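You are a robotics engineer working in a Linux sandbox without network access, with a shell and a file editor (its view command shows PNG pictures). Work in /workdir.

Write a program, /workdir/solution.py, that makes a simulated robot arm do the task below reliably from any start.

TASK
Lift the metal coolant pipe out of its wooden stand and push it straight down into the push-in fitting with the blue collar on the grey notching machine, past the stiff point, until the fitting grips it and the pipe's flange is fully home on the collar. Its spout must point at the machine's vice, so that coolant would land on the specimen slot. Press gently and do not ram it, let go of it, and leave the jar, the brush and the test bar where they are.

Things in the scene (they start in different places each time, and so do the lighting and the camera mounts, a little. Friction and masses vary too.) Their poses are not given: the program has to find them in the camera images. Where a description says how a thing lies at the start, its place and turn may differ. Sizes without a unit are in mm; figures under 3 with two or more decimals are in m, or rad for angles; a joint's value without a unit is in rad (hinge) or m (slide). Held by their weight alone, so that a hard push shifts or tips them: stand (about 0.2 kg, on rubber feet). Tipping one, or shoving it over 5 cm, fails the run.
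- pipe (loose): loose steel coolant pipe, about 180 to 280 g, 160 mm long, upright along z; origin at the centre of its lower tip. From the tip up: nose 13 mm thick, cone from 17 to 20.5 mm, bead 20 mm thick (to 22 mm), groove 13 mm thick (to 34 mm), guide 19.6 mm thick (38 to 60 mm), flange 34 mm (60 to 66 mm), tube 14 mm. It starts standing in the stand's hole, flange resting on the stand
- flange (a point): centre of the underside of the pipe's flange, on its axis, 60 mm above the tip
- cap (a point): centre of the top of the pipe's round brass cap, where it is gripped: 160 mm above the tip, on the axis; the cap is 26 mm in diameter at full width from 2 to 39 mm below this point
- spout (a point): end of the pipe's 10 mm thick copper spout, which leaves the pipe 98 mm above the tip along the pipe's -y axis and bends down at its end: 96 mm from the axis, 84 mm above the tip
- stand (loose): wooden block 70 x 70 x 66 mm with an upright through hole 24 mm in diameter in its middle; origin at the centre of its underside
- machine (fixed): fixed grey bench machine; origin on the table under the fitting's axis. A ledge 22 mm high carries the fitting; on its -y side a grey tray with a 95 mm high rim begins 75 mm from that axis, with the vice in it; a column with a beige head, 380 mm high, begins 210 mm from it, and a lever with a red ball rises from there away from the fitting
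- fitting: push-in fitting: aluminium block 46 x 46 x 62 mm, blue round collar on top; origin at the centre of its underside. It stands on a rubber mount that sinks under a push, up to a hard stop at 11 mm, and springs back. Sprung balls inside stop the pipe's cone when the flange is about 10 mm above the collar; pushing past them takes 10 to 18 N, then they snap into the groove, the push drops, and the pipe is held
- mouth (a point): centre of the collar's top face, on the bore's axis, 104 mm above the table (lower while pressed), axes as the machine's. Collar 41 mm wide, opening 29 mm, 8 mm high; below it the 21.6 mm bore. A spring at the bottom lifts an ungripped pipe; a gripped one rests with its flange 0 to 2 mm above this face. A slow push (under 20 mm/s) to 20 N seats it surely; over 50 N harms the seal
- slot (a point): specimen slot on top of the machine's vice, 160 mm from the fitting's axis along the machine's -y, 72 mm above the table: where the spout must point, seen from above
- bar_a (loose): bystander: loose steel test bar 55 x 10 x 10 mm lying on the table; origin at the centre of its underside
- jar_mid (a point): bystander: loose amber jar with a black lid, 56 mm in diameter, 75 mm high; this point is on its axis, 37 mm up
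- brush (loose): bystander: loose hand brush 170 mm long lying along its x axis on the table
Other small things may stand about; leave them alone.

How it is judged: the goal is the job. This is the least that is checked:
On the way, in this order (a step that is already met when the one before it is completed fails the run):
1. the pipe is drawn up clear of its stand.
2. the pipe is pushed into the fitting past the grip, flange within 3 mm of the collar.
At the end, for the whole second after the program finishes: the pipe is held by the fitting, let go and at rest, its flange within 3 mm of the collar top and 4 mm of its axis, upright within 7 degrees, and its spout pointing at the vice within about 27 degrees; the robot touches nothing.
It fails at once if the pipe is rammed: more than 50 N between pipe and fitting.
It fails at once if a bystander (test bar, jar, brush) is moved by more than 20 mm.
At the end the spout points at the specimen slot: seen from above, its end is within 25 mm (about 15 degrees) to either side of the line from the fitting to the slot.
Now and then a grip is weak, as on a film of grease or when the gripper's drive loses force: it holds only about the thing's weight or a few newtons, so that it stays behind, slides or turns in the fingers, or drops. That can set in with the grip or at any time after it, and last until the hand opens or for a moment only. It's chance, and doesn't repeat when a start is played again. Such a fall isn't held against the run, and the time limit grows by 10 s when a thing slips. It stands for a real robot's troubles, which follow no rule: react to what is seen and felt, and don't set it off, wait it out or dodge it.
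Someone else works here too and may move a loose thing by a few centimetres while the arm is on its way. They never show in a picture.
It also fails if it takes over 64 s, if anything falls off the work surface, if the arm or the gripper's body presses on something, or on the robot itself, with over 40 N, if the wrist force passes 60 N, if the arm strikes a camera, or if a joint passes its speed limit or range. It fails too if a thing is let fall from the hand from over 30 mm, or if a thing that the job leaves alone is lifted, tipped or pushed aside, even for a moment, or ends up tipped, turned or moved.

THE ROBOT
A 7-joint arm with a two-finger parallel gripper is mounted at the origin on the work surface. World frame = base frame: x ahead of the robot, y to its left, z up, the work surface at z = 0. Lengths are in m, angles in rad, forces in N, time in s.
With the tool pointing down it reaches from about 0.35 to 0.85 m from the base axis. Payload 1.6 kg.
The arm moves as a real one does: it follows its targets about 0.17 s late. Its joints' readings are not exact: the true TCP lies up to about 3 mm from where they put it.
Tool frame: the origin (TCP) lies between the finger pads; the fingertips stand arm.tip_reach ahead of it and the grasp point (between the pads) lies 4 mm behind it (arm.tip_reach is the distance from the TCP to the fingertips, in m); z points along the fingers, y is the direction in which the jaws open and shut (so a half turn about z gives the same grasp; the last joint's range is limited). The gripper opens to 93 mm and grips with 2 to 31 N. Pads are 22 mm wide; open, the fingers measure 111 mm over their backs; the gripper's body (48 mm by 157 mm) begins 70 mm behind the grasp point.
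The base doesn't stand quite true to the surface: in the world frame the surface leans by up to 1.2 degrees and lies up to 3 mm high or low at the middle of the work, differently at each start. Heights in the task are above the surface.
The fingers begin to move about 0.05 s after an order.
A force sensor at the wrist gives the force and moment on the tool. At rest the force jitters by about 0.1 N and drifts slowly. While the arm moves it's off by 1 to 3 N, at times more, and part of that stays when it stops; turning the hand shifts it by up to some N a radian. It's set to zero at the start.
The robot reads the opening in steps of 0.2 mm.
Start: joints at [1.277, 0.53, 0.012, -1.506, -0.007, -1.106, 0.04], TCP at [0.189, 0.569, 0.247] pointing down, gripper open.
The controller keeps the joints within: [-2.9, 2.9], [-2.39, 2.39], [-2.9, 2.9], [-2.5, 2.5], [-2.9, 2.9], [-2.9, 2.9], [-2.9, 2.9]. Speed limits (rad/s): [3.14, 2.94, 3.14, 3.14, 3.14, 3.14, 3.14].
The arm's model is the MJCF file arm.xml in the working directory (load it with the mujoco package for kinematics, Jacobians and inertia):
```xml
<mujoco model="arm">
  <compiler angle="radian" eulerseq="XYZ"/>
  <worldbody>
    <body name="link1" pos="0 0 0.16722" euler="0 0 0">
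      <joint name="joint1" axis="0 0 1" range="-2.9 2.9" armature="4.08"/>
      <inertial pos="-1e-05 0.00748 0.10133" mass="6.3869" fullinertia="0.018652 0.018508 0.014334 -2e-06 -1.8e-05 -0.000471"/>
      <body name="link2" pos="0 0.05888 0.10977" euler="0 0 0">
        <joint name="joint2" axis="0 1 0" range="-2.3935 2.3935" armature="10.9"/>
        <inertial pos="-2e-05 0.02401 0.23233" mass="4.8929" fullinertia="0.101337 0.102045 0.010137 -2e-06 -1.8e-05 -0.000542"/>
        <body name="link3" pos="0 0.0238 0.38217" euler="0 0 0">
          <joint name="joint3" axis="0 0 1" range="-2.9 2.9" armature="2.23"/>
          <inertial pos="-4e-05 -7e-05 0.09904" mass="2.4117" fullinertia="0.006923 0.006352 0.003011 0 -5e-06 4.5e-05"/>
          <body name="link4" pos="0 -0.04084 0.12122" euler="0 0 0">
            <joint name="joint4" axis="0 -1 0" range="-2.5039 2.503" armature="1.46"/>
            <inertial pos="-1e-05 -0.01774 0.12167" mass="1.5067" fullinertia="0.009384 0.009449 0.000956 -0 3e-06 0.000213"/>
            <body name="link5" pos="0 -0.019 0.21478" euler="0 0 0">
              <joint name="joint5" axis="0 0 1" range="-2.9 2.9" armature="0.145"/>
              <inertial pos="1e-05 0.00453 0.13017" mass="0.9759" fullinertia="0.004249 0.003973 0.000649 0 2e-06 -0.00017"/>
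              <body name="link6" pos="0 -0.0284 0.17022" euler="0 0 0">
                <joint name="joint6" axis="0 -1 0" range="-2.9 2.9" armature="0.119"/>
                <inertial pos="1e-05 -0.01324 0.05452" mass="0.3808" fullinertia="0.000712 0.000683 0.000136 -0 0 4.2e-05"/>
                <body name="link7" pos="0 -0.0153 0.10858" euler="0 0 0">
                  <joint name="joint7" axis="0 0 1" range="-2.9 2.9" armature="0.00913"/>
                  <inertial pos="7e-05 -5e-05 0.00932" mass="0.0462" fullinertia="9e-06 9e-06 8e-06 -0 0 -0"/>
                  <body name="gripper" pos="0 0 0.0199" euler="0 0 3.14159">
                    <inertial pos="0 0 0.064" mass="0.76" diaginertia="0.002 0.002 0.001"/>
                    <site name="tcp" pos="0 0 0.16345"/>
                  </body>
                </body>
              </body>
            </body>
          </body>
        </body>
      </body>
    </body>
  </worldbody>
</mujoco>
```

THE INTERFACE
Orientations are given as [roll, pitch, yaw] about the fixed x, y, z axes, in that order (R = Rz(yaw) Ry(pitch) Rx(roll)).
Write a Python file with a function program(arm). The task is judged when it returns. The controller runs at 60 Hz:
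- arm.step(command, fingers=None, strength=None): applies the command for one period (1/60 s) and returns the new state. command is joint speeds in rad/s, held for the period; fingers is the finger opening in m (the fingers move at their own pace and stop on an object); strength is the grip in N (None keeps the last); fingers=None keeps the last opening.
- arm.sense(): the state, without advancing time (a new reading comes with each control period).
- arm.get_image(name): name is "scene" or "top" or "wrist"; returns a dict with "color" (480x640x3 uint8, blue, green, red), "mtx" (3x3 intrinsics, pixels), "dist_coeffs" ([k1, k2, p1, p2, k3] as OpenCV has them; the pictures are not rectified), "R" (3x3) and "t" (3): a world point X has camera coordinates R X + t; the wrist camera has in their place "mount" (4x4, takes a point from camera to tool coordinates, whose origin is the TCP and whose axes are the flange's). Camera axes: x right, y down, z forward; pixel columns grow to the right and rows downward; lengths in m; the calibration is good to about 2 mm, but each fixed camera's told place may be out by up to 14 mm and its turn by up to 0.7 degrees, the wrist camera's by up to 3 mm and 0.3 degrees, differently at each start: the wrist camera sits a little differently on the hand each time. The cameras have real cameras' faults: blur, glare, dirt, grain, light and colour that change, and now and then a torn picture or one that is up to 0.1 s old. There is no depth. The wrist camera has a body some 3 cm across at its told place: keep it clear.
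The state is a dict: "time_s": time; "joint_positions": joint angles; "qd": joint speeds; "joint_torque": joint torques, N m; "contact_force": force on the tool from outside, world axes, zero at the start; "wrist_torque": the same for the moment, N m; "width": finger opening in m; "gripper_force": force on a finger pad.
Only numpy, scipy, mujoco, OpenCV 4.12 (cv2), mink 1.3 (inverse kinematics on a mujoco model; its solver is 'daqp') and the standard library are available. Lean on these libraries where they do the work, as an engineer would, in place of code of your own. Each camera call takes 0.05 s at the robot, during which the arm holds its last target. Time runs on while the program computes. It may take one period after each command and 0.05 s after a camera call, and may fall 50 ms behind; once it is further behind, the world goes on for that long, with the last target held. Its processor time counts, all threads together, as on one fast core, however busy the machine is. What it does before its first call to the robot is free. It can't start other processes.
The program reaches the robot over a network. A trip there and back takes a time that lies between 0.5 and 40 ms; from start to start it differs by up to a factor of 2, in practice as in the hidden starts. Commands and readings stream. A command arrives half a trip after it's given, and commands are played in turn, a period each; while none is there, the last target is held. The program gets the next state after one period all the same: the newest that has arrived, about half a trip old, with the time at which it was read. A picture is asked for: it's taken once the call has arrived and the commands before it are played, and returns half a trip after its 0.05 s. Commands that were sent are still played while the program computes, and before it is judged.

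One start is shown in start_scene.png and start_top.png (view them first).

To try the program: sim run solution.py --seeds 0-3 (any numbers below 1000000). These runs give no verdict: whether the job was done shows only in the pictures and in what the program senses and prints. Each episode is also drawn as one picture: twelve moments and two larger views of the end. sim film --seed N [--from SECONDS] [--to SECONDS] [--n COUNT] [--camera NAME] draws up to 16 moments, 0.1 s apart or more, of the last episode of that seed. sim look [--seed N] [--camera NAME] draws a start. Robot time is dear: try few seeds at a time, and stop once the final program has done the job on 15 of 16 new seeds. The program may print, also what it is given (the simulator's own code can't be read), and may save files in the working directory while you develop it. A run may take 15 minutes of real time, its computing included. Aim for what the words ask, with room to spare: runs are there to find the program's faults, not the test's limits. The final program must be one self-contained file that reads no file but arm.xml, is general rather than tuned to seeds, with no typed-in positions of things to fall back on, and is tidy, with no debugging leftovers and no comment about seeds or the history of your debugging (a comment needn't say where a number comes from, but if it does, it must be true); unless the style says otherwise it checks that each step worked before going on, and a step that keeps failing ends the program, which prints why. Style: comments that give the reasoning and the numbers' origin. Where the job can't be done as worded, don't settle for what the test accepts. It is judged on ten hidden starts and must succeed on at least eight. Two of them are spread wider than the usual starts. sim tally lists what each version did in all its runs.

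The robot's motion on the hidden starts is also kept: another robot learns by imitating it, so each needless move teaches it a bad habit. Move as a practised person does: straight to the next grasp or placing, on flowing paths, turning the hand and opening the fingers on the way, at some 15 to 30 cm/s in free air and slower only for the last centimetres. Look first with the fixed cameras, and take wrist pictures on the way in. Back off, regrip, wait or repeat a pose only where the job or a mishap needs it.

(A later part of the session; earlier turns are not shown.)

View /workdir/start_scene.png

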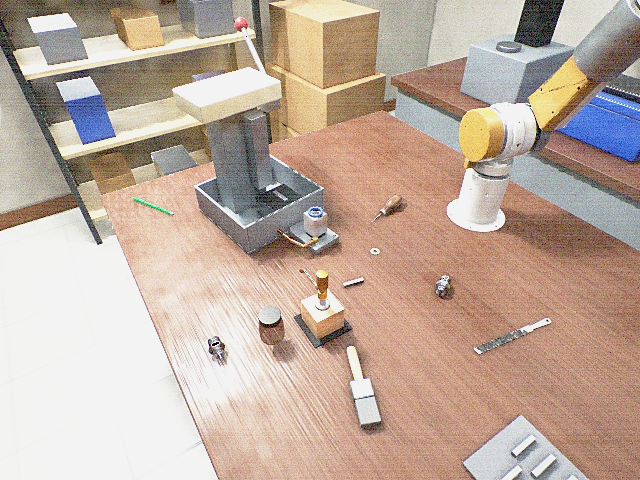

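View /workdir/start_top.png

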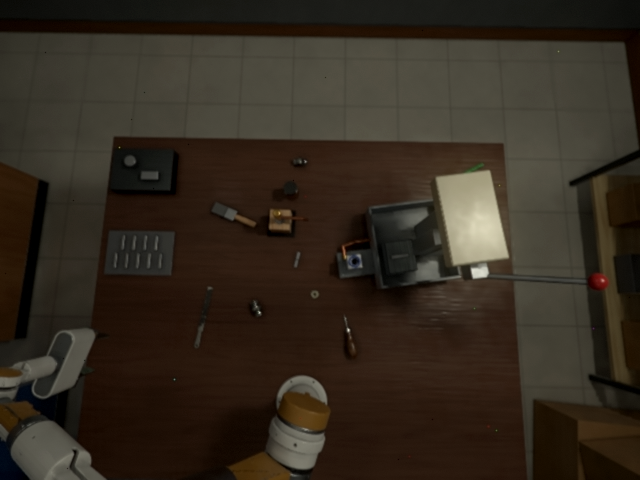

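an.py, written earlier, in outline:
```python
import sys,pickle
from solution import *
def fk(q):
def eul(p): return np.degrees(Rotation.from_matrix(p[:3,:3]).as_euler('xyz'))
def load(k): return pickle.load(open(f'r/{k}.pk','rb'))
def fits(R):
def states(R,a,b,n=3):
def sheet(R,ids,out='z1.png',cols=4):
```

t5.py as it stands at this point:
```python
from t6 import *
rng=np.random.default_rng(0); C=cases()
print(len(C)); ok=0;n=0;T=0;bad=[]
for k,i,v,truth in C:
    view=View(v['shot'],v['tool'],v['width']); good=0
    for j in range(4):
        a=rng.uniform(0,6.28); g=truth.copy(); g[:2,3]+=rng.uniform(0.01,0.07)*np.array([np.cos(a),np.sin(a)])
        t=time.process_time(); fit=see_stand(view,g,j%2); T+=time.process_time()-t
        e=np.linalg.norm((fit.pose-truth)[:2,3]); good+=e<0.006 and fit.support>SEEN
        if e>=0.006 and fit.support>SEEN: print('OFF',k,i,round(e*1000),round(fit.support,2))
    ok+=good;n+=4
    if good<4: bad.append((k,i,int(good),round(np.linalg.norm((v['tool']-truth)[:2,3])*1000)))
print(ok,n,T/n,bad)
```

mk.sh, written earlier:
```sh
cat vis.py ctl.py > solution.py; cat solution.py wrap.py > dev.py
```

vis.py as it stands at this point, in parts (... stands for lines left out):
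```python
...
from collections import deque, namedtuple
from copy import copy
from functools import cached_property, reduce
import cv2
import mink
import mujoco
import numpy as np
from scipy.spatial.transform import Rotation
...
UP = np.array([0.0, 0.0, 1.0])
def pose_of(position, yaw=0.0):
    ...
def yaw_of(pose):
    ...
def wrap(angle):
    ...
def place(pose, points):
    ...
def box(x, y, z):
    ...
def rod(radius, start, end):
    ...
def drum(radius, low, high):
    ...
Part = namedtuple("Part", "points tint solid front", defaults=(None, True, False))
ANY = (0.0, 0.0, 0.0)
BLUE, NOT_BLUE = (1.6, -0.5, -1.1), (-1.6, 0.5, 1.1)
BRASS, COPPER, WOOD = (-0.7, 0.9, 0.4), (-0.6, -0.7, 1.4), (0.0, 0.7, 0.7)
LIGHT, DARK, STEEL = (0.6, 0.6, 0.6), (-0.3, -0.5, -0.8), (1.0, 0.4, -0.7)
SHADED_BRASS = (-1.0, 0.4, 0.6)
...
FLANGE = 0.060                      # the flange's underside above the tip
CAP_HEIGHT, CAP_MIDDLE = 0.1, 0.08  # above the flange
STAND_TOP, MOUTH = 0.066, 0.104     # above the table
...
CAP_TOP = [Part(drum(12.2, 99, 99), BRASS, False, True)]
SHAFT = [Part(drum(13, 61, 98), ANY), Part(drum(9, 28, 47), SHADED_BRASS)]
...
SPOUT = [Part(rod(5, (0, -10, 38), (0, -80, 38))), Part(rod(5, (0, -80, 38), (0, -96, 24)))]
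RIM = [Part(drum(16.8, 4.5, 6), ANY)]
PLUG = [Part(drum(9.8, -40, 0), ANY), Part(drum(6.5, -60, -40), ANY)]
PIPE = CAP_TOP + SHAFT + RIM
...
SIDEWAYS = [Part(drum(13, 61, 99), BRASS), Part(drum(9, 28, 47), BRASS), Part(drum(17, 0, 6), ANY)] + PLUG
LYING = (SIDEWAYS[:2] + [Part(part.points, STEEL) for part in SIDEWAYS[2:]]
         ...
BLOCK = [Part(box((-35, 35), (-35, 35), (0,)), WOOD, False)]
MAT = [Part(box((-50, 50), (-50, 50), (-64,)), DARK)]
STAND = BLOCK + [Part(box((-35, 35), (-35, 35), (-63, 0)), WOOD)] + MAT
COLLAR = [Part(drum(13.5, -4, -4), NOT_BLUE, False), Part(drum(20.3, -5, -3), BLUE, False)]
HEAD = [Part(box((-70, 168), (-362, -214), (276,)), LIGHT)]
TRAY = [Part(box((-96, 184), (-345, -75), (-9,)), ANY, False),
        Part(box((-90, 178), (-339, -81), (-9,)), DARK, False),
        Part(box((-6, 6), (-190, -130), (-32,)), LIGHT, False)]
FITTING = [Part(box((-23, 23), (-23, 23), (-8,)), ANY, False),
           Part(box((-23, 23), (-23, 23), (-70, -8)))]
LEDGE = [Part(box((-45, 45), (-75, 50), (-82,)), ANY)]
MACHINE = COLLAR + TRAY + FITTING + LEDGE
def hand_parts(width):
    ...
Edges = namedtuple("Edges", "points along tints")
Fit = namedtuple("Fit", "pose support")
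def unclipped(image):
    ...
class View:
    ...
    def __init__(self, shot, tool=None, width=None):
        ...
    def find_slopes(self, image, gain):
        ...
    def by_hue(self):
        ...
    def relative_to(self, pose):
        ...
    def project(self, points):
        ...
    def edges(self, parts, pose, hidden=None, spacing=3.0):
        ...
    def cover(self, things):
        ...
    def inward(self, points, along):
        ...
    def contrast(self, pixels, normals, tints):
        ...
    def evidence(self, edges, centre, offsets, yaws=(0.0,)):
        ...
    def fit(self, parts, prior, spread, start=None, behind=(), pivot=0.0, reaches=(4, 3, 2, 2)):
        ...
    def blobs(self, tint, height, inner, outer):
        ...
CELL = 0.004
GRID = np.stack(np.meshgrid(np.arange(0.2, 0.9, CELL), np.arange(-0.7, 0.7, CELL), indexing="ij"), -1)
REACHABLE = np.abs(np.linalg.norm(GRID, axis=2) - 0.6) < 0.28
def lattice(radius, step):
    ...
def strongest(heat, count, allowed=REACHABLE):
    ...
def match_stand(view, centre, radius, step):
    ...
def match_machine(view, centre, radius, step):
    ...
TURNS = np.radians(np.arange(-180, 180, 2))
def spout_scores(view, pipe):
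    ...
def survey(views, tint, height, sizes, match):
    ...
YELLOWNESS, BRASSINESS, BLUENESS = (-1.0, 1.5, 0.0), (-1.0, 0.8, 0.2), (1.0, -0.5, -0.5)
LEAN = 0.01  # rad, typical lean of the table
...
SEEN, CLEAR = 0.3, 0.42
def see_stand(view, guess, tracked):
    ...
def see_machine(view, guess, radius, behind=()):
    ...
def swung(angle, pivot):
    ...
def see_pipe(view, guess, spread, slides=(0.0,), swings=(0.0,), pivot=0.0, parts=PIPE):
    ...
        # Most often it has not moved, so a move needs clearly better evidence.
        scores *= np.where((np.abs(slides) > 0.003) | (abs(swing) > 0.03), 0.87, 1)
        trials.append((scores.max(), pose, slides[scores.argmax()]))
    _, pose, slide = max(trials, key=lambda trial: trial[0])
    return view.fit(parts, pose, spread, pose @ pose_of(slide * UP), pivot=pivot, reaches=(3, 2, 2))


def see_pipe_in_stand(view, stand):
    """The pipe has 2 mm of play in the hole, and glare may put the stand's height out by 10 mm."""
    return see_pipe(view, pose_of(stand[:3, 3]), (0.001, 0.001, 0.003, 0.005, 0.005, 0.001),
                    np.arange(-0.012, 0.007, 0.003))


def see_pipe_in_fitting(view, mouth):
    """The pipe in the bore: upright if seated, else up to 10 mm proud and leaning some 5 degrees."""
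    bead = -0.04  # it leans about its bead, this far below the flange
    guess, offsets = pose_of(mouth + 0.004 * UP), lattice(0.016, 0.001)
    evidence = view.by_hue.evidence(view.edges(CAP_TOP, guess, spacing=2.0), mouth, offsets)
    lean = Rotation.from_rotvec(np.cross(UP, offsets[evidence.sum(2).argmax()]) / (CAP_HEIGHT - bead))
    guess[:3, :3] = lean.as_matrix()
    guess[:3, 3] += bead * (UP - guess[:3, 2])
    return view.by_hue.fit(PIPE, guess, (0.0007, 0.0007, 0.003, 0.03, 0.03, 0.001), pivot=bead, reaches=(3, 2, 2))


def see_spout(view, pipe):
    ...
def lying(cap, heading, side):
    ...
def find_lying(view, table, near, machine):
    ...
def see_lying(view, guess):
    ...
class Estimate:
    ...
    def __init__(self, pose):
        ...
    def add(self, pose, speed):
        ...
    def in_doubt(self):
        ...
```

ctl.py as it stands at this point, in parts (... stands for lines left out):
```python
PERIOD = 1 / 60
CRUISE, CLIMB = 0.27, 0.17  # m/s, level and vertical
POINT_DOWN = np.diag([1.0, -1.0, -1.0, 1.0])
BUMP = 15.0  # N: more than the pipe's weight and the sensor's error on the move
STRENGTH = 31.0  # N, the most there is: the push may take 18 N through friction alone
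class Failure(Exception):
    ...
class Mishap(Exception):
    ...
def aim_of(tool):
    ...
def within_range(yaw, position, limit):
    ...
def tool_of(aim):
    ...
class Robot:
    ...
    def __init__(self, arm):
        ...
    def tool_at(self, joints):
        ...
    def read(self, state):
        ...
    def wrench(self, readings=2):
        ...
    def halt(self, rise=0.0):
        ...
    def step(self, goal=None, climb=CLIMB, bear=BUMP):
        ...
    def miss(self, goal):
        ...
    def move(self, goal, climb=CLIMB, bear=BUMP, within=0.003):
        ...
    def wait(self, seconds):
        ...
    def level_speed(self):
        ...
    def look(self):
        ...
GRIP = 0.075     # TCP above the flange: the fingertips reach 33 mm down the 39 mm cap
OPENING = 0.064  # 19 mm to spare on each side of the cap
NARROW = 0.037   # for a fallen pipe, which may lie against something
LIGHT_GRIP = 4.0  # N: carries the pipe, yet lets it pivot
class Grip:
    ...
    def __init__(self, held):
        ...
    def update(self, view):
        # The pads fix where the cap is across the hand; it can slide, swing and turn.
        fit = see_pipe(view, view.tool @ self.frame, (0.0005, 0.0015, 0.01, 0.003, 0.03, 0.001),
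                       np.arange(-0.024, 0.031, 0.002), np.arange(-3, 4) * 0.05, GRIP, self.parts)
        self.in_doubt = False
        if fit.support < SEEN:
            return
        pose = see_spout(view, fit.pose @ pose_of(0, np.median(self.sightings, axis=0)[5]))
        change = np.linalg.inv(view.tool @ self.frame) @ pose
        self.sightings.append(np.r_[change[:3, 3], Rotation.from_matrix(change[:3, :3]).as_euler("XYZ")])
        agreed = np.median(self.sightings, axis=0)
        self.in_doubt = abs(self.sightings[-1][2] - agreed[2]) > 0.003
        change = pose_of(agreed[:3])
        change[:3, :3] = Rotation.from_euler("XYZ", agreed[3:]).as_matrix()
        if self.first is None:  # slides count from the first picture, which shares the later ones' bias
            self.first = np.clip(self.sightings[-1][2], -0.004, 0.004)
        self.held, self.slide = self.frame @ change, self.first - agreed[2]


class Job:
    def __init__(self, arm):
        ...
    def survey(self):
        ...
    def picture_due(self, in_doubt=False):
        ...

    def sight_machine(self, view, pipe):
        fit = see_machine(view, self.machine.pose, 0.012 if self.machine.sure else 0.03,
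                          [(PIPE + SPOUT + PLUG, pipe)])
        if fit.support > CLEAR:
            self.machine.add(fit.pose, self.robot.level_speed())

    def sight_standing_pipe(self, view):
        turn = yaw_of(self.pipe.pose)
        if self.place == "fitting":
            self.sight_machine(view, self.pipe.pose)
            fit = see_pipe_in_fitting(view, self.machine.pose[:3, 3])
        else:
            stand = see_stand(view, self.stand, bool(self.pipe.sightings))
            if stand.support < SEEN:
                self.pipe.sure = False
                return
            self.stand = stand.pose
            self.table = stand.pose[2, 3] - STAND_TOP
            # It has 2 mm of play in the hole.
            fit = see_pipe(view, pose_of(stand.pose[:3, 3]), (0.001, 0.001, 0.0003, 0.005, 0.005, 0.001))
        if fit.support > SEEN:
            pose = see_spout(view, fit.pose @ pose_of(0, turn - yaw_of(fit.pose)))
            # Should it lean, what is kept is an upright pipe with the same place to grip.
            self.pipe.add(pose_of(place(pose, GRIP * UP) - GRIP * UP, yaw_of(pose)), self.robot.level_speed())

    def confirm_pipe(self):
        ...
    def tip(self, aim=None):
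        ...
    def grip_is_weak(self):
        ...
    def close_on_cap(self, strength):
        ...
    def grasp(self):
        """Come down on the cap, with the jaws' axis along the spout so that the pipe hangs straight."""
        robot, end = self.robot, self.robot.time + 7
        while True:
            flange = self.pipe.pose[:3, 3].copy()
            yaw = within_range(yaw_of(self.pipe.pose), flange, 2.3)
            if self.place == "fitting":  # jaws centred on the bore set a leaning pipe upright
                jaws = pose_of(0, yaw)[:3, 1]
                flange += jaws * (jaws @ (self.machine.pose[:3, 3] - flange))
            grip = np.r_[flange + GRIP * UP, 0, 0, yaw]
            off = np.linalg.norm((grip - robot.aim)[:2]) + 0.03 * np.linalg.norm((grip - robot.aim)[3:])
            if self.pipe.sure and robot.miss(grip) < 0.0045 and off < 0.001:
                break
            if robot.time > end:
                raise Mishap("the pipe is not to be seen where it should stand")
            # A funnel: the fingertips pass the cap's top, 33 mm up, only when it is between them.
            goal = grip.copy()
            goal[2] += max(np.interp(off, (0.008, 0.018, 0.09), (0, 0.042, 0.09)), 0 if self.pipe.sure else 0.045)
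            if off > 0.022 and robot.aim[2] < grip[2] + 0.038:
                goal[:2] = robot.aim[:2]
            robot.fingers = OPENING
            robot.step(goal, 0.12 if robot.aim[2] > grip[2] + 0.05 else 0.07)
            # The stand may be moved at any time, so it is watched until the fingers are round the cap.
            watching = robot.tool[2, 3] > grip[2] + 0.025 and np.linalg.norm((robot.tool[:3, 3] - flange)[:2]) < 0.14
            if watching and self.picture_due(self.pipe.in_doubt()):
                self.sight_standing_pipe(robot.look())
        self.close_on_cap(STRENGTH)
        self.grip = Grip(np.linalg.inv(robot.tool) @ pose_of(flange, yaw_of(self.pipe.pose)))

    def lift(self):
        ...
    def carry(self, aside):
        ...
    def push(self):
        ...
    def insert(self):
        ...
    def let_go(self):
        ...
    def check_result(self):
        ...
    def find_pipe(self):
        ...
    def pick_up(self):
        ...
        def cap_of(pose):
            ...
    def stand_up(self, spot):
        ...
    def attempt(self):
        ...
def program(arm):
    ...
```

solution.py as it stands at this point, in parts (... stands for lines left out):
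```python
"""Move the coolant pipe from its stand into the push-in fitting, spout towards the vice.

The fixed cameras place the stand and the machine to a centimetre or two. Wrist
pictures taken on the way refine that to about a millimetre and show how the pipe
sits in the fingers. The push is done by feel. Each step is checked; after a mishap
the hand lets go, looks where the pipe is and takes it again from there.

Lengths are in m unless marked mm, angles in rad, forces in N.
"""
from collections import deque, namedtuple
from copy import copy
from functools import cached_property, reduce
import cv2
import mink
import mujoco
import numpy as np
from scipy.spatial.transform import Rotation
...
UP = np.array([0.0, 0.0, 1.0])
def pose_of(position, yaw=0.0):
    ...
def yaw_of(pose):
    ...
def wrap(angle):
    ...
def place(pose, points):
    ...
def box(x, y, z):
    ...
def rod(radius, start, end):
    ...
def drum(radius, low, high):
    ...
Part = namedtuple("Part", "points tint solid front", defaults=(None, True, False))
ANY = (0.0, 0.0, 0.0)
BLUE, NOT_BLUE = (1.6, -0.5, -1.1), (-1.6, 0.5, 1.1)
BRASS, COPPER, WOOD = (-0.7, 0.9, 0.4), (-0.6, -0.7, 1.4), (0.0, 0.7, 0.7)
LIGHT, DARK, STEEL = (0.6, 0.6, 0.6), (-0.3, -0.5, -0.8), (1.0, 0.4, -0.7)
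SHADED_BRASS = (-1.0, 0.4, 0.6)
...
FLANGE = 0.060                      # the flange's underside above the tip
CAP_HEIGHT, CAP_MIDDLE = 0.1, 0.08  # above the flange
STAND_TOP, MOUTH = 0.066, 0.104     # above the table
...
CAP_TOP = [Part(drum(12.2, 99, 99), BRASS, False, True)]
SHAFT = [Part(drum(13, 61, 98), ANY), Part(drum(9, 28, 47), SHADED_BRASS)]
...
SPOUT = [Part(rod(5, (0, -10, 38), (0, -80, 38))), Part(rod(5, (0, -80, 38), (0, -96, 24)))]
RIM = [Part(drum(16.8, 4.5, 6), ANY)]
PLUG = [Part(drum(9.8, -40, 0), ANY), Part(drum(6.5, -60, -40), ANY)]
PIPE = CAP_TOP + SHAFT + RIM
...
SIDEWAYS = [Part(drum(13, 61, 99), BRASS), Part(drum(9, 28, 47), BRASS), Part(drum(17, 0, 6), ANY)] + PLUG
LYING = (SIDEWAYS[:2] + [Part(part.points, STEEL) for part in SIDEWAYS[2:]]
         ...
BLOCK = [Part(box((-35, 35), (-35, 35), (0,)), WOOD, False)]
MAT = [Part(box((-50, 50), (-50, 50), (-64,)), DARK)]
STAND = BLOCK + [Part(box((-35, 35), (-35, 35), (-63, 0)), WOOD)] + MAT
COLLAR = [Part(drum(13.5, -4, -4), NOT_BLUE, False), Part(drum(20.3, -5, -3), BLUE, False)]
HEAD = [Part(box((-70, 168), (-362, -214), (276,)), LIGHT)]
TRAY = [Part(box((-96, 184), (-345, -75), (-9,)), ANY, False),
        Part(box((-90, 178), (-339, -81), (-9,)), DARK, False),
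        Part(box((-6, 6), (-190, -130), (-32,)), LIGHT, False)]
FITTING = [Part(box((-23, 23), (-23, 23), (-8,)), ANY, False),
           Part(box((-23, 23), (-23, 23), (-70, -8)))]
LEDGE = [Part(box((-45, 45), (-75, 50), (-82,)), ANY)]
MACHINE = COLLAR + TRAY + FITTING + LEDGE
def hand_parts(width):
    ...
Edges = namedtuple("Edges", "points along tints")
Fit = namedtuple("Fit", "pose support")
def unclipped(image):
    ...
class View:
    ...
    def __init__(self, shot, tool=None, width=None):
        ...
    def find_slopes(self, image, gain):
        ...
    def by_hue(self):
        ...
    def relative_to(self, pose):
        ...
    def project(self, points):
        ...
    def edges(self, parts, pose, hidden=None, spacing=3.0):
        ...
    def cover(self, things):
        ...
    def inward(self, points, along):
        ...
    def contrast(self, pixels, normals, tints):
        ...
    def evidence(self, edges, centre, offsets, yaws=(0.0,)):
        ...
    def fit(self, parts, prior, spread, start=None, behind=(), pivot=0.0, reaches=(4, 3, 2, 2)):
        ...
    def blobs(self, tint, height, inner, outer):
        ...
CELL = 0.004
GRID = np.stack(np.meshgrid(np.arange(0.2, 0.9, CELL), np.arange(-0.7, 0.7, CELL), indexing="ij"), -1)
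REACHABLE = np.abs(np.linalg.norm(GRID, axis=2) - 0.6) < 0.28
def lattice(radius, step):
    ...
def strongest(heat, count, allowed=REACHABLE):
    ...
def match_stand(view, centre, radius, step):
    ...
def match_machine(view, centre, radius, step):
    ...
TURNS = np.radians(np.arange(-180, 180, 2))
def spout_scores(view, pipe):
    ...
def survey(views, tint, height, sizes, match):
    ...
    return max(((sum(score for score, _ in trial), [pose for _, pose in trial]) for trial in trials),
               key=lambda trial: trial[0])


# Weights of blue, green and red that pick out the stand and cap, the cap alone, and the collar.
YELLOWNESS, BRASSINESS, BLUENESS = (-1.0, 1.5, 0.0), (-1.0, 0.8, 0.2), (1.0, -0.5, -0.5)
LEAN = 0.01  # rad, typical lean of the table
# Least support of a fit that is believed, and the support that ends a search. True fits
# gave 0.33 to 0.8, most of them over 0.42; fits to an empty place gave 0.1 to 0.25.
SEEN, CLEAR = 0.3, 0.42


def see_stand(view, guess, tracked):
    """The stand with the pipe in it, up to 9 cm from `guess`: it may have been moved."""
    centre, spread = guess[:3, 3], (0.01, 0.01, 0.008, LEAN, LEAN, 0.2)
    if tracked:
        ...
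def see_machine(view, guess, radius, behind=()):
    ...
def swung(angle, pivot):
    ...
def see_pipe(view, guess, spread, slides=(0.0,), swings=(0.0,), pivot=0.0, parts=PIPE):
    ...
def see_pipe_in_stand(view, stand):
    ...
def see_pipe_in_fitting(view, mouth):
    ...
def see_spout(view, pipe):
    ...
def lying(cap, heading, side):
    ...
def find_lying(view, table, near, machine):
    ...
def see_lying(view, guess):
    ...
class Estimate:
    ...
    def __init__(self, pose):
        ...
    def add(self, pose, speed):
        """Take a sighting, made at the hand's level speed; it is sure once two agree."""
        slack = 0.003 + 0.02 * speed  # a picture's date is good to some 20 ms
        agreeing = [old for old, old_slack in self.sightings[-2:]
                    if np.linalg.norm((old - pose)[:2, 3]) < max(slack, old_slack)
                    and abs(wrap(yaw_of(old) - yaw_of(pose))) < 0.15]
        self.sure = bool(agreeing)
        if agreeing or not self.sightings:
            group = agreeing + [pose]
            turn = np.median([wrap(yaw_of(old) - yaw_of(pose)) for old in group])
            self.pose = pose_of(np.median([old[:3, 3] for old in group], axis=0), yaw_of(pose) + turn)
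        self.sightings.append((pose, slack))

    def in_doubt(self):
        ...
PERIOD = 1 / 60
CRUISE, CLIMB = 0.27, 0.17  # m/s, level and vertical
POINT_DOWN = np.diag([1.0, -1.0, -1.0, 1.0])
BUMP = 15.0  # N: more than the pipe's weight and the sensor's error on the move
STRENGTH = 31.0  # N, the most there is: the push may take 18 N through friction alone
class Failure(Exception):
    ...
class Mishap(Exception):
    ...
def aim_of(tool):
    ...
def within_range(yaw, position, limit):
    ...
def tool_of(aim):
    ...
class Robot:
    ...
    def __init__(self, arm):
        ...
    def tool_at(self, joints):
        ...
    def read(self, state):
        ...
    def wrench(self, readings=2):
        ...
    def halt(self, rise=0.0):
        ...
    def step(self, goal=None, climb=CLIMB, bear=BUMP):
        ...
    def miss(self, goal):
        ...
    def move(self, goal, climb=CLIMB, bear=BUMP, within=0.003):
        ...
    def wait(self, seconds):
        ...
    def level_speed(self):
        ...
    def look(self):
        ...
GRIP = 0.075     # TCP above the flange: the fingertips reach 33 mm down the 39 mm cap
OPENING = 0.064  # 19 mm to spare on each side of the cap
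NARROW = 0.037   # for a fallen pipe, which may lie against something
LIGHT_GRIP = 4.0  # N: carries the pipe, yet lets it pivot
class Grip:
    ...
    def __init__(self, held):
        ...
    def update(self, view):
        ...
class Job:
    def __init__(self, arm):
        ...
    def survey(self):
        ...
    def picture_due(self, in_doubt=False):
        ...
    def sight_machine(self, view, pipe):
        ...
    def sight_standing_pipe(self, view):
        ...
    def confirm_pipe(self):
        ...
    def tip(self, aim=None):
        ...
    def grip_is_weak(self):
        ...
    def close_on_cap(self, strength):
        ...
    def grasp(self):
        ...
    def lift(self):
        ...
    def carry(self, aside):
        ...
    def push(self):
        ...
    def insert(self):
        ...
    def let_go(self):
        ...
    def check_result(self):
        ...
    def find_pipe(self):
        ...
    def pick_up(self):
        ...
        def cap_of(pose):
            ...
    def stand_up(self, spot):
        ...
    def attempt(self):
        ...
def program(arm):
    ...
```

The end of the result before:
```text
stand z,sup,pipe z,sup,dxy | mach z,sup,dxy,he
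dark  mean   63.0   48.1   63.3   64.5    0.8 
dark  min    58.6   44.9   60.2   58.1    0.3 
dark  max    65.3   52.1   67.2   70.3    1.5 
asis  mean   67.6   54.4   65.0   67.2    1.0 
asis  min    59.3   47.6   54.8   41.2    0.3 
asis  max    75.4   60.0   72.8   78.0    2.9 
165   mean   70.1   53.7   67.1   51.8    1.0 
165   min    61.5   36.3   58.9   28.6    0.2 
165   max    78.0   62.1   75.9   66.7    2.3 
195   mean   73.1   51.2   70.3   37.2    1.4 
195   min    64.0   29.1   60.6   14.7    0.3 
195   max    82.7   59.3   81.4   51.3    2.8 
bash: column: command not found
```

```bash
cd /workdir && grep -E " (0) " o.txt | tr -d '[]' | awk '{print $1,"stand",$3,"pipe",$5,"sup",$6,"dxy",$7,"mach",$8,"held",$11}'; python - <<'E'
from an import *
import glob,os
# true-ish flange height: in-hand picture right after closing
for p in sorted(glob.glob('r/*.pk')):
    k=os.path.basename(p)[:-3]; R=load(k)
    F=[f for f in R.get('fits',[]) if f['kind']=='pipe' and R['views'][f['view']]['width']<0.03]
    if F: print(k,round(F[0]['pose'][2,3]*1000,1),end='; ')
E
```

```text
03175b stand 65.9 pipe 62.7 sup 62.9 dxy 1. mach nan held nan
04216b stand 64. pipe 61.8 sup 67. dxy 1.2 mach nan held nan
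13922b stand 75.4 pipe 72.8 sup 41.2 dxy 2.9 mach nan held nan
18239a stand 59.3 pipe 54.8 sup 70. dxy 0.5 mach 104.8 held 76.2
28582 stand 69.8 pipe 66.2 sup 67.6 dxy 0.8 mach 104.2 held 75.8
34496 stand 70.5 pipe 69.7 sup 71.5 dxy 1.4 mach 109.8 held 79.3
38644 stand 67.3 pipe 64.4 sup 67.6 dxy 0.3 mach 104. held 77.4
41548m stand 65.3 pipe 67.2 sup 70.3 dxy 1. mach 103.2 held 74.3
42673 stand 65. pipe 62.1 sup 64.3 dxy 0.3 mach 105.3 held 74.3
46319b stand 69.2 pipe 67.1 sup 64.6 dxy 1.3 mach nan held nan
47606 stand 65.7 pipe 61.2 sup 75.8 dxy 1. mach 106.5 held 78.9
47900 stand 71. pipe 67.1 sup 78. dxy 0.7 mach 109. held 76.2
48450a stand 58.6 pipe 60.2 sup 67.8 dxy 0.9 mach 101.1 held 75.4
59340c stand 60.8 pipe 58.5 sup 64.5 dxy 0.7 mach 102. held 77.4
60495b stand 68. pipe 64.9 sup 70.1 dxy 0.9 mach nan held nan
60906b stand 68.1 pipe 64. sup 64.5 dxy 0.7 mach nan held nan
61904 stand 61.3 pipe 61.7 sup 58.1 dxy 0.5 mach 99.7 held 74.8
63273 stand 71.8 pipe 71.1 sup 66.3 dxy 1.2 mach 104. held 76.
66295b stand 67.5 pipe 65.9 sup 77.2 dxy 0.3 mach nan held nan
74610b stand 64.3 pipe 67. sup 63.1 dxy 0.7 mach nan held nan
83842m stand 63.8 pipe 61.5 sup 63.3 dxy 1.5 mach 105.4 held 77.7
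89910b stand 70.1 pipe 68.7 sup 75.6 dxy 0.9 mach nan held nan
90921 stand 65.2 pipe 64.2 sup 58.1 dxy 0.7 mach 102.3 held 76.1
03175b 66.6; 04216b 65.0; 18239a 62.1; 28582 69.7; 34496 72.6; 36571m 64.6; 38644 65.9; 41548m 66.3; 42673 62.8; 46319b 70.5; 47606 64.0; 47900 69.9; 48450a 56.5; 49110m 68.6; 59340c 60.5; 60495b 67.1; 60906b 67.8; 61904 62.6; 63273 72.0; 66295b 67.0; 74610b 65.7; 83842m 61.3; 85428m 69.0; 89910b 70.4; 90921 64.2;
```

```bash
cd /workdir && python - <<'E'
s=open('vis.py').read()
old=s[s.index('def see_pipe_in_stand'):s.index('def see_pipe_in_fitting')]
s=s.replace(old,'''def see_pipe_in_stand(view, stand):
    """The pipe has 2 mm of play in the hole, and glare may put the stand's height out by 10 mm."""
    fit = see_pipe(view, pose_of(stand[:3, 3]), (0.001, 0.001, 0.003, 0.005, 0.005, 0.001),
                   np.arange(-0.012, 0.007, 0.003))
    fit.pose[2, 3] = (fit.pose[2, 3] + stand[2, 3]) / 2  # the two heights are about equally good
    return fit


''')
open('vis.py','w').write(s)
c=open('ctl.py').read()
def rep(a,b):
    global c
    assert c.count(a)==1,a
    c=c.replace(a,b)
rep('''    def sight_standing_pipe(self, view):
''','''    def sight_standing_pipe(self, view, least=SEEN):
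''')
rep('''            # It has 2 mm of play in the hole.
            fit = see_pipe(view, pose_of(stand.pose[:3, 3]), (0.001, 0.001, 0.0003, 0.005, 0.005, 0.001))
        if fit.support > SEEN:
''','''            fit = see_pipe_in_stand(view, stand.pose)
        if fit.support > least:
''')
rep('''            if watching and self.picture_due(self.pipe.in_doubt()):
                self.sight_standing_pipe(robot.look())
''','''            if watching and self.picture_due(self.pipe.in_doubt()):
                self.sight_standing_pipe(robot.look(), SEEN / 3)  # known to be there, so a faint fit will do
''')
rep("-0.004, 0.004)","-0.005, 0.005)")
open('ctl.py','w').write(c)
E
sh mk.sh; python t5.py; python an.py "R=load('60495b'); fits(R); ids=[i for i,v in enumerate(R['views']) if v['t']>6]; sheet(R,ids[:8])" | cut -c1-150 | awk '$2>6' | head -24
```

View /workdir/z1.png

```text
143
OFF 41548m 8 8 0.49
OFF 41548m 8 8 0.49
OFF 41548m 8 8 0.49
OFF 41548m 8 8 0.49
OFF 46319b 3 9 0.64
OFF 46319b 3 9 0.64
OFF 46319b 3 9 0.64
OFF 46319b 3 9 0.64
OFF 48450a 3 23 0.55
OFF 48450a 3 23 0.55
OFF 48450a 3 23 0.55
OFF 48450a 3 23 0.55
OFF 83842m 7 12 0.45
OFF 83842m 7 12 0.45
OFF 83842m 7 12 0.45
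OFF 83842m 7 12 0.45
OFF 89910b 3 7 0.62
OFF 89910b 3 7 0.62
OFF 89910b 3 7 0.62
OFF 89910b 3 7 0.62
552 572 0.03895545485139857 [('41548m', 8, 0, 12), ('46319b', 3, 0, 45), ('48450a', 3, 0, 49), ('83842m', 7, 0, 16), ('89910b', 3, 0, 51)]
16  6.34 machine [ 563.  -113.   106.7] [-1.1  0.6 -3.5] 0.80  tcp [ 561.8 -112.9  256.2]
16  6.34 pipe    [ 564.  -112.3  106.9] [-6.9  2.2 -0.1] 0.21  tcp [ 561.8 -112.9  256.2]
17  6.44 machine [ 562.8 -113.   106.6] [-1.1  0.7 -3.5] 0.82  tcp [ 562.6 -114.1  256.3]
17  6.44 pipe    [ 565.  -108.9  109.2] [-5.8  2.9 -0.1] 0.25  tcp [ 562.6 -114.1  256.3]
18  6.54 machine [ 562.9 -113.   106.7] [-1.1  0.6 -3.4] 0.84  tcp [ 562.9 -114.6  256.3]
18  6.54 pipe    [ 564.9 -108.8  109.5] [-6.   2.9 -0.1] 0.30  tcp [ 562.9 -114.6  256.3]
19  6.65 machine [ 562.8 -112.8  106.7] [-1.2  0.7 -3.4] 0.86  tcp [ 563.1 -114.7  256.1]
19  6.65 pipe    [ 565.  -108.7  109.5] [-6.1  3.  -0.1] 0.30  tcp [ 563.1 -114.7  256.1]
20  6.75 machine [ 563.  -112.9  106.7] [-1.2  0.7 -3.4] 0.90  tcp [ 563.2 -114.8  256. ]
20  6.75 pipe    [ 564.9 -108.7  109.6] [-6.   2.9 -0.1] 0.25  tcp [ 563.2 -114.8  256. ]
21  7.58 lying   [ 559.  -128.2   15.7] [-155.1  -89.8  113.9] 0.18  tcp [ 563.4 -115.1  270.3]
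21  7.58 lying   [ 625.7 -222.2   15.2] [-88.1  85.8   2.4] 0.19  tcp [ 563.4 -115.1  270.3]
21  7.58 lying   [ 566.1 -151.    15.2] [  83.5   88.8 -143.2] 0.16  tcp [ 563.4 -115.1  270.3]
22  9.35 lying   [643.8 -56.3  15.1] [ -65.9   89.8 -165.2] 0.19  tcp [ 484.  -109.   310.2]
22  9.35 lying   [ 579.1 -132.    14.8] [ 37.1 -89.8 -79.4] 0.23  tcp [ 484.  -109.   310.2]
22  9.35 lying   [ 624.2 -242.9   15.1] [-64.7 -89.5 -28.7] 0.14  tcp [ 484.  -109.   310.2]
23 11.08 lying   [ 600.  -136.9   14. ] [-73.1 -87.   30.3] 0.31  tcp [ 404.1 -103.1  350.2]
23 11.08 lying   [ 595.3 -139.3   14.2] [ 27.3  89.3 160.6] 0.31  tcp [ 404.1 -103.1  350.2]
23 11.08 lying   [ 280.5 -138.8   15.7] [-99.   88.9 172.9] 0.18  tcp [ 404.1 -103.1  350.2]
24 12.48 lying   [ 592.6 -143.9   13.9] [ 26.5  89.2 162.3] 0.17  tcp [509.2 -86.6 284.7]
25 12.80 lying   [ 590.9 -139.8   14. ] [ 48.6  89.1 176.9] 0.08  tcp [537.1 -82.1 247.5]
26 13.12 lying   [ 593.6 -142.1   14. ] [ 43.5  89.1 172.5] 0.06  tcp [540.8 -81.1 209. ]
27 13.44 lying   [ 595.8 -141.2   14.1] [ 39.1  89.2 170.6] 0.06  tcp [541.1 -81.1 171.8]
28 13.76 lying   [ 590.7 -138.6   13.2] [ 32.6  88.9 164.7] 0.07  tcp [541.1 -81.1 133.6]
```

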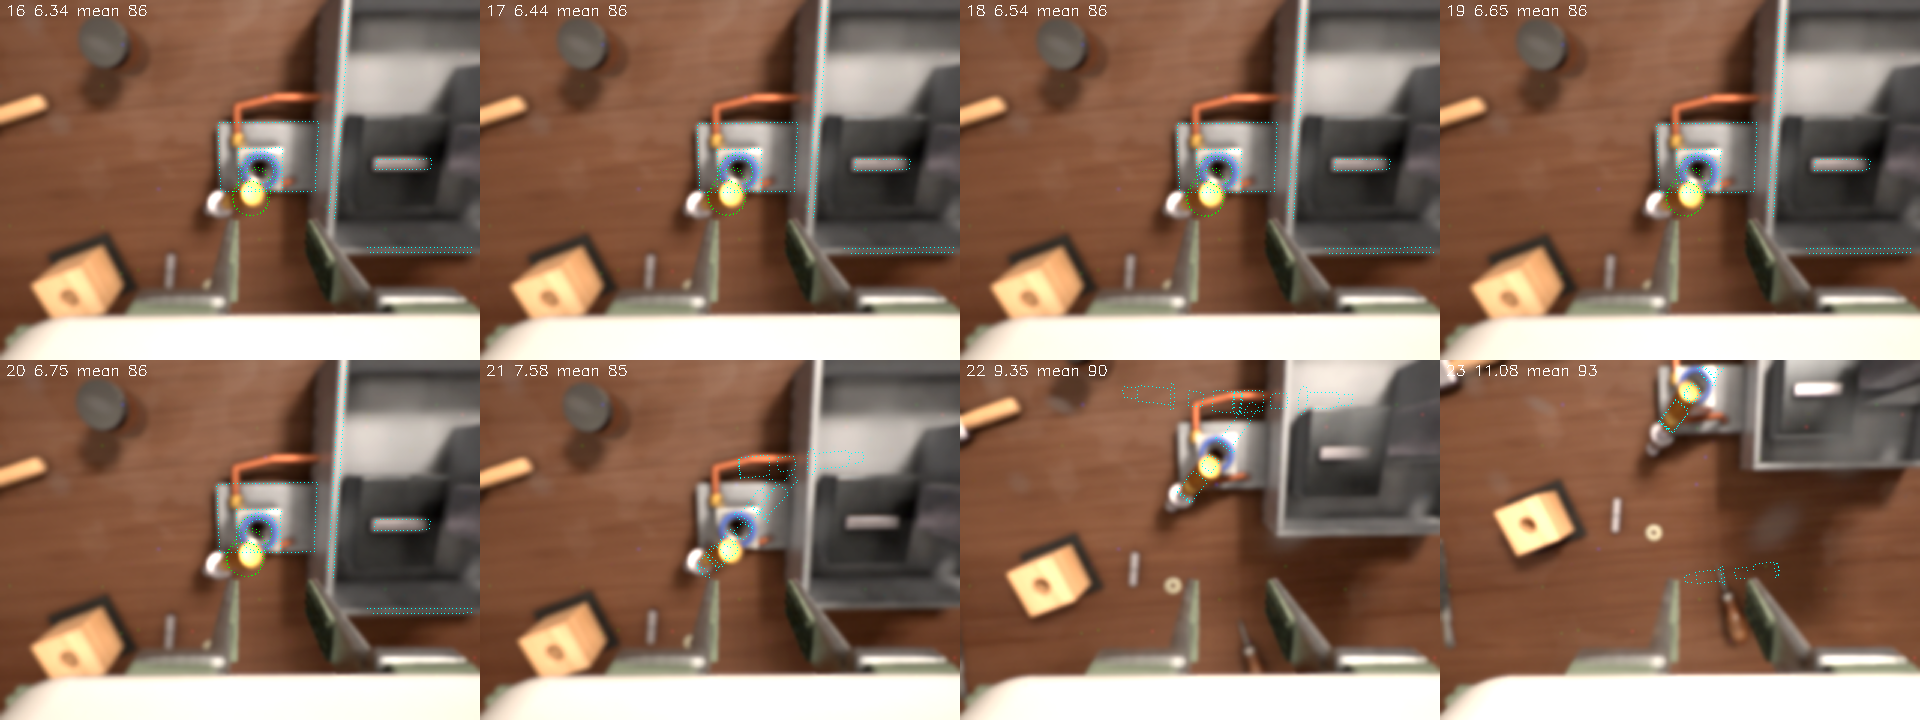

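```bash
cd /workdir && sim run dev.py --seeds 24,26 | grep -v "^  printed"; python an.py "R=load('13922'); fits(R)" | cut -c1-150 | head -50; python -m pyflakes solution.py 2>&1 | head; awk 'length>120' solution.py; wc solution.py
```

```text
seed 24: ran (12.52 s, 0.13 s of it while the program computed)
  peaks (forces smoothed over 0.04 s; joint_speed as a share of its limit): {'wrist_N': 24.67, 'joint_speed': 0.36}
    Pushed with 26 N to a depth of 72 mm; felt the snap.
    The spout points 0 degrees off the slot.
    Done: the pipe is seated and its spout points at the vice.
    survey@0.0 grasp@0.0 lift@3.2 carry@3.9 push@6.2 let_go@9.7 check_result@10.3
    rec 13922
seed 26: ran (12.12 s, 0.1 s of it while the program computed)
  peaks (forces smoothed over 0.04 s; joint_speed as a share of its limit): {'wrist_N': 26.66, 'joint_speed': 0.44}
    Pushed with 29 N to a depth of 74 mm; felt the snap.
    The spout points 0 degrees off the slot.
    Done: the pipe is seated and its spout points at the vice.
    survey@0.0 grasp@0.0 lift@3.4 carry@4.1 push@5.8 let_go@9.3 check_result@9.9
    rec 33889
seed 24 drawn, picture: /workdir/pics/film_63_24.png
seed 26 drawn, picture: /workdir/pics/film_63_26.png
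2 run
 2  1.62 stand   [507.4 309.5  74.4] [-1.2 -0.9 64.2] 0.51  tcp [400.8 397.9 231.2]
 2  1.62 pipe    [507.3 309.   72.9] [ 0.  -0.2 -0. ] 0.52  tcp [400.8 397.9 231.2]
 3  1.94 stand   [510.9 310.4  78.6] [-0.3 -0.2 65.5] 0.68  tcp [465.2 345.  231.7]
 3  1.94 pipe    [510.7 309.6  78.2] [ 0.1 -0.   0. ] 0.40  tcp [465.2 345.  231.7]
 4  2.26 stand   [511.3 309.7  76. ] [ 1.  -0.3 66.5] 0.47  tcp [499.9 316.1 206.3]
 4  2.26 pipe    [511.4 309.   75.9] [0.1 0.  0. ] 0.44  tcp [499.9 316.1 206.3]
 5  2.58 stand   [511.4 309.6  72.7] [-1.4 -0.1 66.5] 0.45  tcp [509.7 309.8 180.1]
 5  2.58 pipe    [510.2 308.5  70.7] [ 0.3 -0.1 -0. ] 0.51  tcp [509.7 309.8 180.1]
 6  3.23 pipe    [510.2 310.7  74. ] [  0.1   1.1 -42. ] 0.30  tcp [511.  309.  152.2] held [-1.8 -0.6 78.3] [0.  1.2 0. ]
 7  3.54 pipe    [508.5 309.4  79. ] [ -0.2   1.  -42. ] 0.28  tcp [509.6 308.4 157. ] held [-1.4 -0.3 77.9] [0.  0.9 0. ]
 8  3.86 pipe    [510.2 311.2 128. ] [  0.2   1.2 -42. ] 0.26  tcp [511.  309.2 206.6] held [-1.9 -0.8 78.6] [0.  1.3 0. ]
 9  4.18 pipe    [509.7 301.2 170.1] [  0.3   1.5 -38.7] 0.36  tcp [510.5 298.7 248.7] held [-2.4 -1.  78.6] [0.  1.5 0. ]
10  4.50 pipe    [502.9 234.  179.1] [  0.2   0.6 -29.8] 0.43  tcp [503.2 232.3 257.5] held [-1.2 -1.2 78.3] [0.1 0.7 0. ]
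11  4.82 pipe    [493.8 149.  180.9] [  0.2   0.6 -20.3] 0.39  tcp [494.4 147.4 259.2] held [-1.3 -1.1 78.3] [0.1 0.8 0. ]
12  5.13 pipe    [485.1  64.2 181.8] [  0.1   0.4 -10.2] 0.35  tcp [485.6  63.  259.4] held [-1.  -1.  77.6] [0.  0.5 0. ]
12  5.13 machine [485.9 -39.1 107.1] [ 1.3 -0.5  2.1] 0.62  tcp [485.6  63.  259.4]
13  5.45 pipe    [481.6  -1.5 183.2] [ 0.   0.8 -1.2] 0.43  tcp [483.   -2.4 261.3] held [-1.7 -0.9 78.1] [0.  0.9 0. ]
13  5.45 machine [483.  -21.  108.8] [ 0.3 -0.5  0.9] 0.64  tcp [483.   -2.4 261.3]
14  5.60 pipe    [484.4 -21.8 183.9] [-0.   0.6  1.7] 0.42  tcp [485.7 -22.7 262.1] held [-1.6 -1.  78.2] [0.  0.8 0. ]
14  5.60 machine [482.6 -20.7 108.5] [ 0.2 -0.7  0.8] 0.65  tcp [485.7 -22.7 262.1]
15  5.92 pipe    [486.2 -31.5 182.5] [-0.1  0.8  2.2] 0.41  tcp [487.7 -32.6 261.1] held [-1.8 -1.2 78.6] [-0.  1. -0.]
15  5.92 machine [483.1 -18.2 108.6] [ 0.4 -0.5  0.2] 0.63  tcp [487.7 -32.6 261.1]
16  6.24 pipe    [484.8 -21.4 172.7] [-0.   0.7  1. ] 0.38  tcp [486.2 -22.3 250.7] held [-1.5 -0.9 78. ] [0.  0.8 0. ]
16  6.24 machine [482.6 -20.1 107.7] [ 0.3 -0.6  0.7] 0.66  tcp [486.2 -22.3 250.7]
17  7.39 pipe    [484.6 -20.6 122.9] [0.1 0.5 0.7] 0.31  tcp [485.6 -21.2 201. ] held [-1.  -0.6 78.1] [0.  0.5 0. ]
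18  7.67 pipe    [484.7 -20.6 119.4] [0.  0.5 0.8] 0.34  tcp [485.7 -21.  197.1] held [-1.2 -0.4 77.7] [0.  0.6 0. ]
19  7.96 pipe    [484.4 -20.3 115.5] [0.  0.7 0.8] 0.36  tcp [485.7 -20.8 193.1] held [-1.4 -0.5 77.7] [0.  0.8 0. ]
20  8.24 pipe    [484.3 -20.  112.3] [-0.   0.9  0.8] 0.38  tcp [485.8 -20.5 189.5] held [-1.7 -0.5 77.2] [0. 1. 0.]
21  8.53 pipe    [484.2 -19.9 108.8] [-0.   1.   0.8] 0.36  tcp [486.  -20.2 186. ] held [-2.  -0.4 77.1] [-0.   1.3 -0. ]
22  8.82 pipe    [484.2 -20.1 105.7] [-0.1  1.1  0.8] 0.28  tcp [485.8 -20.  182.5] held [-2.   0.1 76.8] [-0.   1.3 -0. ]
23  9.10 pipe    [483.1 -19.6 101.2] [-0.1  1.   0.8] 0.31  tcp [484.7 -19.9 178.3] held [-1.9 -0.4 77. ] [0.  1.1 0. ]
24  9.38 pipe    [482.7 -19.6  97.1] [-0.1  1.3  0.8] 0.33  tcp [484.8 -19.9 175. ] held [-2.4 -0.5 78. ] [0.  1.5 0. ]
25  9.60 pipe    [487.  -20.6  95. ] [-0.1 -1.4  0.8] 0.25  tcp [485.2 -20.  173.3] held [ 1.4  0.6 78.3] [-0.  -1.1  0. ]
26 10.97 machine [482.8 -20.6 107.9] [ 0.6 -0.2  0.7] 0.59  tcp [486.8 -20.2 229.8]
26 10.97 pipe    [482.3 -21.4 105.8] [ 1.8  0.  -0. ] 0.47  tcp [486.8 -20.2 229.8]
27 11.07 machine [482.6 -20.6 107.9] [ 0.7 -0.2  0.7] 0.58  tcp [486.5 -20.2 234.4]
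27 11.07 pipe    [482.3 -21.6 105.8] [ 1.6  0.1 -0. ] 0.51  tcp [486.5 -20.2 234.4]
 1065  6576 54330 solution.py
```

```bash
cd /workdir && python - <<'E'
s=open('vis.py').read()
def rep(a,b):
    global s
    assert s.count(a)==1,a
    s=s.replace(a,b)
rep('''# Least support of a fit that is believed, and the support that ends a search. True fits
# gave 0.33 to 0.8, most of them over 0.42; fits to an empty place gave 0.1 to 0.25.
''','''# Least support of a fit that is believed, and the support that leaves no doubt. As measured,
# most true fits give over 0.42 (less in glare) and most fits to an empty place 0.1 to 0.25.
''')
rep("refine that to about a millimetre and show how the pipe\nsits","refine that to a millimetre or two and show how the\npipe sits")
rep('''        if agreeing or not self.sightings:
''','''        if agreeing or len(self.sightings) < 2:  # the first two improve on the fixed cameras as they are
''')
open('vis.py','w').write(s)
E
sh mk.sh; sed -n 1,12p solution.py; python -m pyflakes solution.py; echo rc $?; python - <<'E'
import ast,re
src=open('/workdir/solution.py').read(); t=ast.parse(src)
names={n.name for n in ast.walk(t) if isinstance(n,(ast.FunctionDef,ast.ClassDef))}|{n.id for b in t.body if isinstance(b,ast.Assign) for n in ast.walk(b) if isinstance(n,ast.Name)}
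print([n for n in names if len(re.findall(r'\b'+n+r'\b',src))<2])
E
sim run solution.py --seeds 100-103 | grep -v "^  printed"
```

```text
"""Move the coolant pipe from its stand into the push-in fitting, spout towards the vice.

The fixed cameras place the stand and the machine to a centimetre or two. Wrist
pictures taken on the way refine that to a millimetre or two and show how the
pipe sits in the fingers. The push is done by feel. Each step is checked; after a mishap
the hand lets go, looks where the pipe is and takes it again from there.

Lengths are in m unless marked mm, angles in rad, forces in N.
"""
from collections import deque, namedtuple
from copy import copy
from functools import cached_property, reduce
rc 0
['program']
seed 100: ran (13.12 s, 0.08 s of it while the program computed)
  peaks (forces smoothed over 0.04 s; joint_speed as a share of its limit): {'wrist_N': 24.98, 'joint_speed': 0.18}
    Pushed with 26 N to a depth of 74 mm; felt the snap.
    The spout points 0 degrees off the slot.
    Done: the pipe is seated and its spout points at the vice.
seed 101: ran (12.27 s, 0.1 s of it while the program computed)
  peaks (forces smoothed over 0.04 s; joint_speed as a share of its limit): {'wrist_N': 21.08, 'joint_speed': 0.24}
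    Pushed with 23 N to a depth of 72 mm; felt the snap.
    The spout points 1 degrees off the slot.
    Done: the pipe is seated and its spout points at the vice.
seed 102: ran (11.98 s, 0.11 s of it while the program computed)
  peaks (forces smoothed over 0.04 s; joint_speed as a share of its limit): {'wrist_N': 23.5, 'joint_speed': 0.27}
    Pushed with 25 N to a depth of 72 mm; felt the snap.
    The spout points 1 degrees off the slot.
    Done: the pipe is seated and its spout points at the vice.
seed 103: ran (11.95 s, 0.09 s of it while the program computed)
  peaks (forces smoothed over 0.04 s; joint_speed as a share of its limit): {'wrist_N': 25.91, 'joint_speed': 0.21}
    Pushed with 27 N to a depth of 73 mm; felt the snap.
    The spout points 1 degrees off the slot.
    Done: the pipe is seated and its spout points at the vice.
seed 100 drawn, picture: /workdir/pics/film_67_100.png
seed 101 drawn, picture: /workdir/pics/film_67_101.png
seed 102 drawn, picture: /workdir/pics/film_67_102.png
seed 103 drawn, picture: /workdir/pics/film_67_103.png
4 run
```

View /workdir/pics/film_67_100.png

```bash
cd /workdir && sim run solution.py --seeds 104-109 | grep -v "^  printed"
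```

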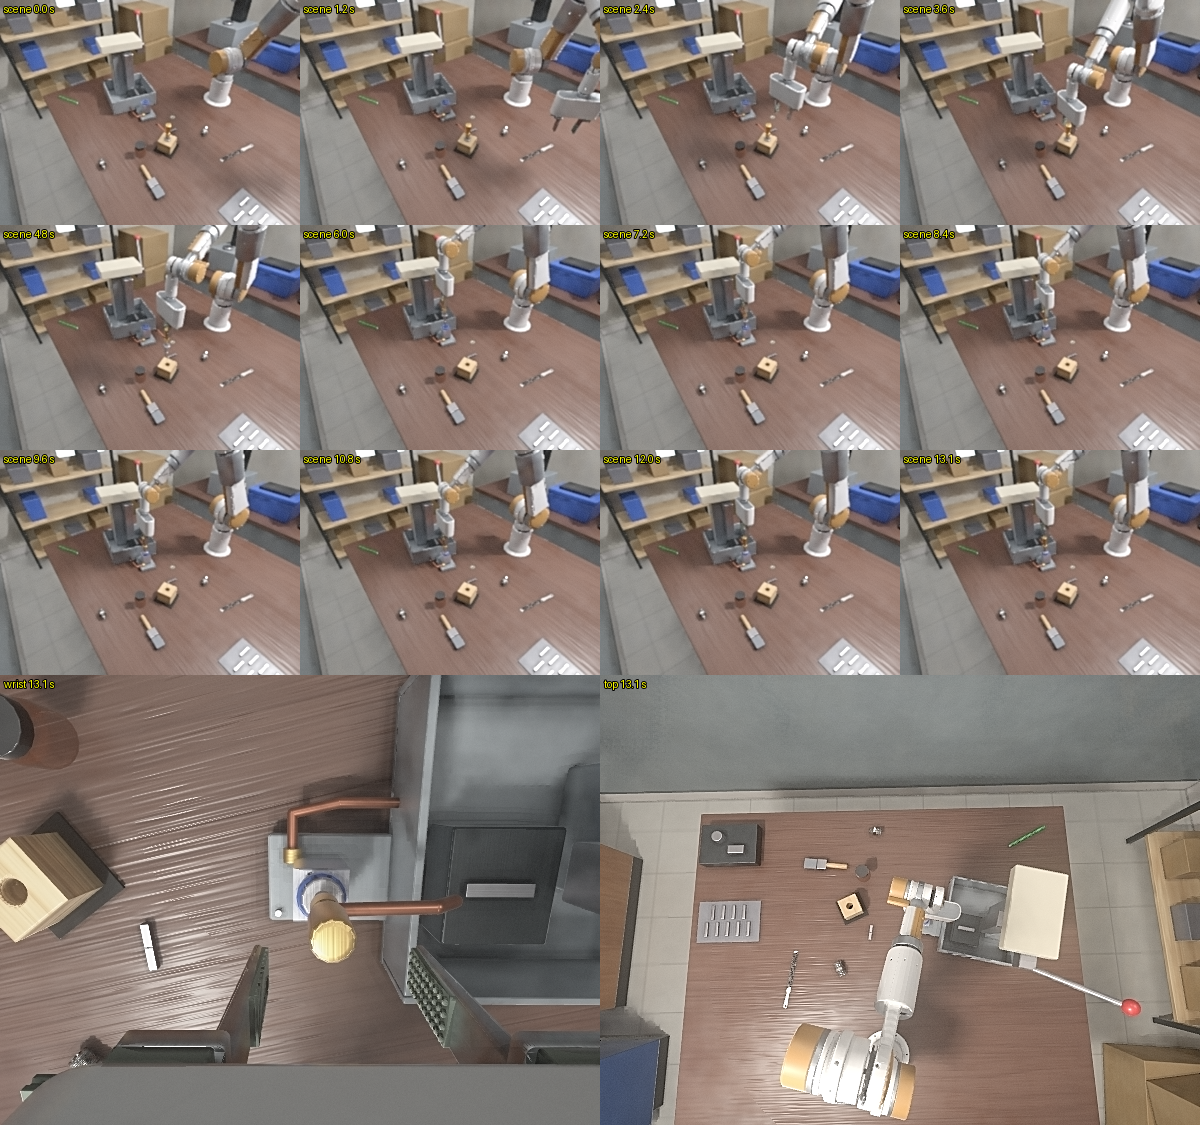

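```text
seed 104: ran (13.17 s, 0.14 s of it while the program computed)
  peaks (forces smoothed over 0.04 s; joint_speed as a share of its limit): {'wrist_N': 21.79, 'joint_speed': 0.17}
    Pushed with 25 N to a depth of 75 mm; felt the snap.
    The spout points 1 degrees off the slot.
    Done: the pipe is seated and its spout points at the vice.
seed 105: ran (11.73 s, 0.16 s of it while the program computed)
  peaks (forces smoothed over 0.04 s; joint_speed as a share of its limit): {'wrist_N': 24.2, 'joint_speed': 0.19}
    Pushed with 26 N to a depth of 71 mm; felt the snap.
    The spout points 2 degrees off the slot.
    Done: the pipe is seated and its spout points at the vice.
seed 106: ran (12.84 s, 0.11 s of it while the program computed)
  peaks (forces smoothed over 0.04 s; joint_speed as a share of its limit): {'wrist_N': 25.18, 'joint_speed': 0.39}
    Pushed with 26 N to a depth of 74 mm; felt the snap.
    The spout points 2 degrees off the slot.
    Done: the pipe is seated and its spout points at the vice.
seed 107: ran (17.4 s, 0.1 s of it while the program computed)
  peaks (forces smoothed over 0.04 s; joint_speed as a share of its limit): {'wrist_N': 24.23, 'joint_speed': 0.25}
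    Blocked at the mouth: backing off for another look.
    Blocked at the mouth: backing off for another look.
    Pushed with 26 N to a depth of 74 mm; felt the snap.
    The spout points 0 degrees off the slot.
    Done: the pipe is seated and its spout points at the vice.
seed 108: ran (12.1 s, 0.3 s of it while the program computed)
  peaks (forces smoothed over 0.04 s; joint_speed as a share of its limit): {'wrist_N': 23.0, 'joint_speed': 0.2}
    Pushed with 25 N to a depth of 70 mm; felt the snap.
    The spout points 0 degrees off the slot.
    Done: the pipe is seated and its spout points at the vice.
seed 109: ran (12.2 s, 0.17 s of it while the program computed)
  peaks (forces smoothed over 0.04 s; joint_speed as a share of its limit): {'wrist_N': 21.34, 'joint_speed': 0.18}
    Pushed with 24 N to a depth of 72 mm; felt the snap.
    The spout points 3 degrees off the slot.
    Done: the pipe is seated and its spout points at the vice.
seed 104 drawn, picture: /workdir/pics/film_73_104.png
seed 105 drawn, picture: /workdir/pics/film_73_105.png
seed 106 drawn, picture: /workdir/pics/film_73_106.png
seed 107 drawn, picture: /workdir/pics/film_73_107.png
seed 108 drawn, picture: /workdir/pics/film_73_108.png
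seed 109 drawn, picture: /workdir/pics/film_73_109.png
6 run
```

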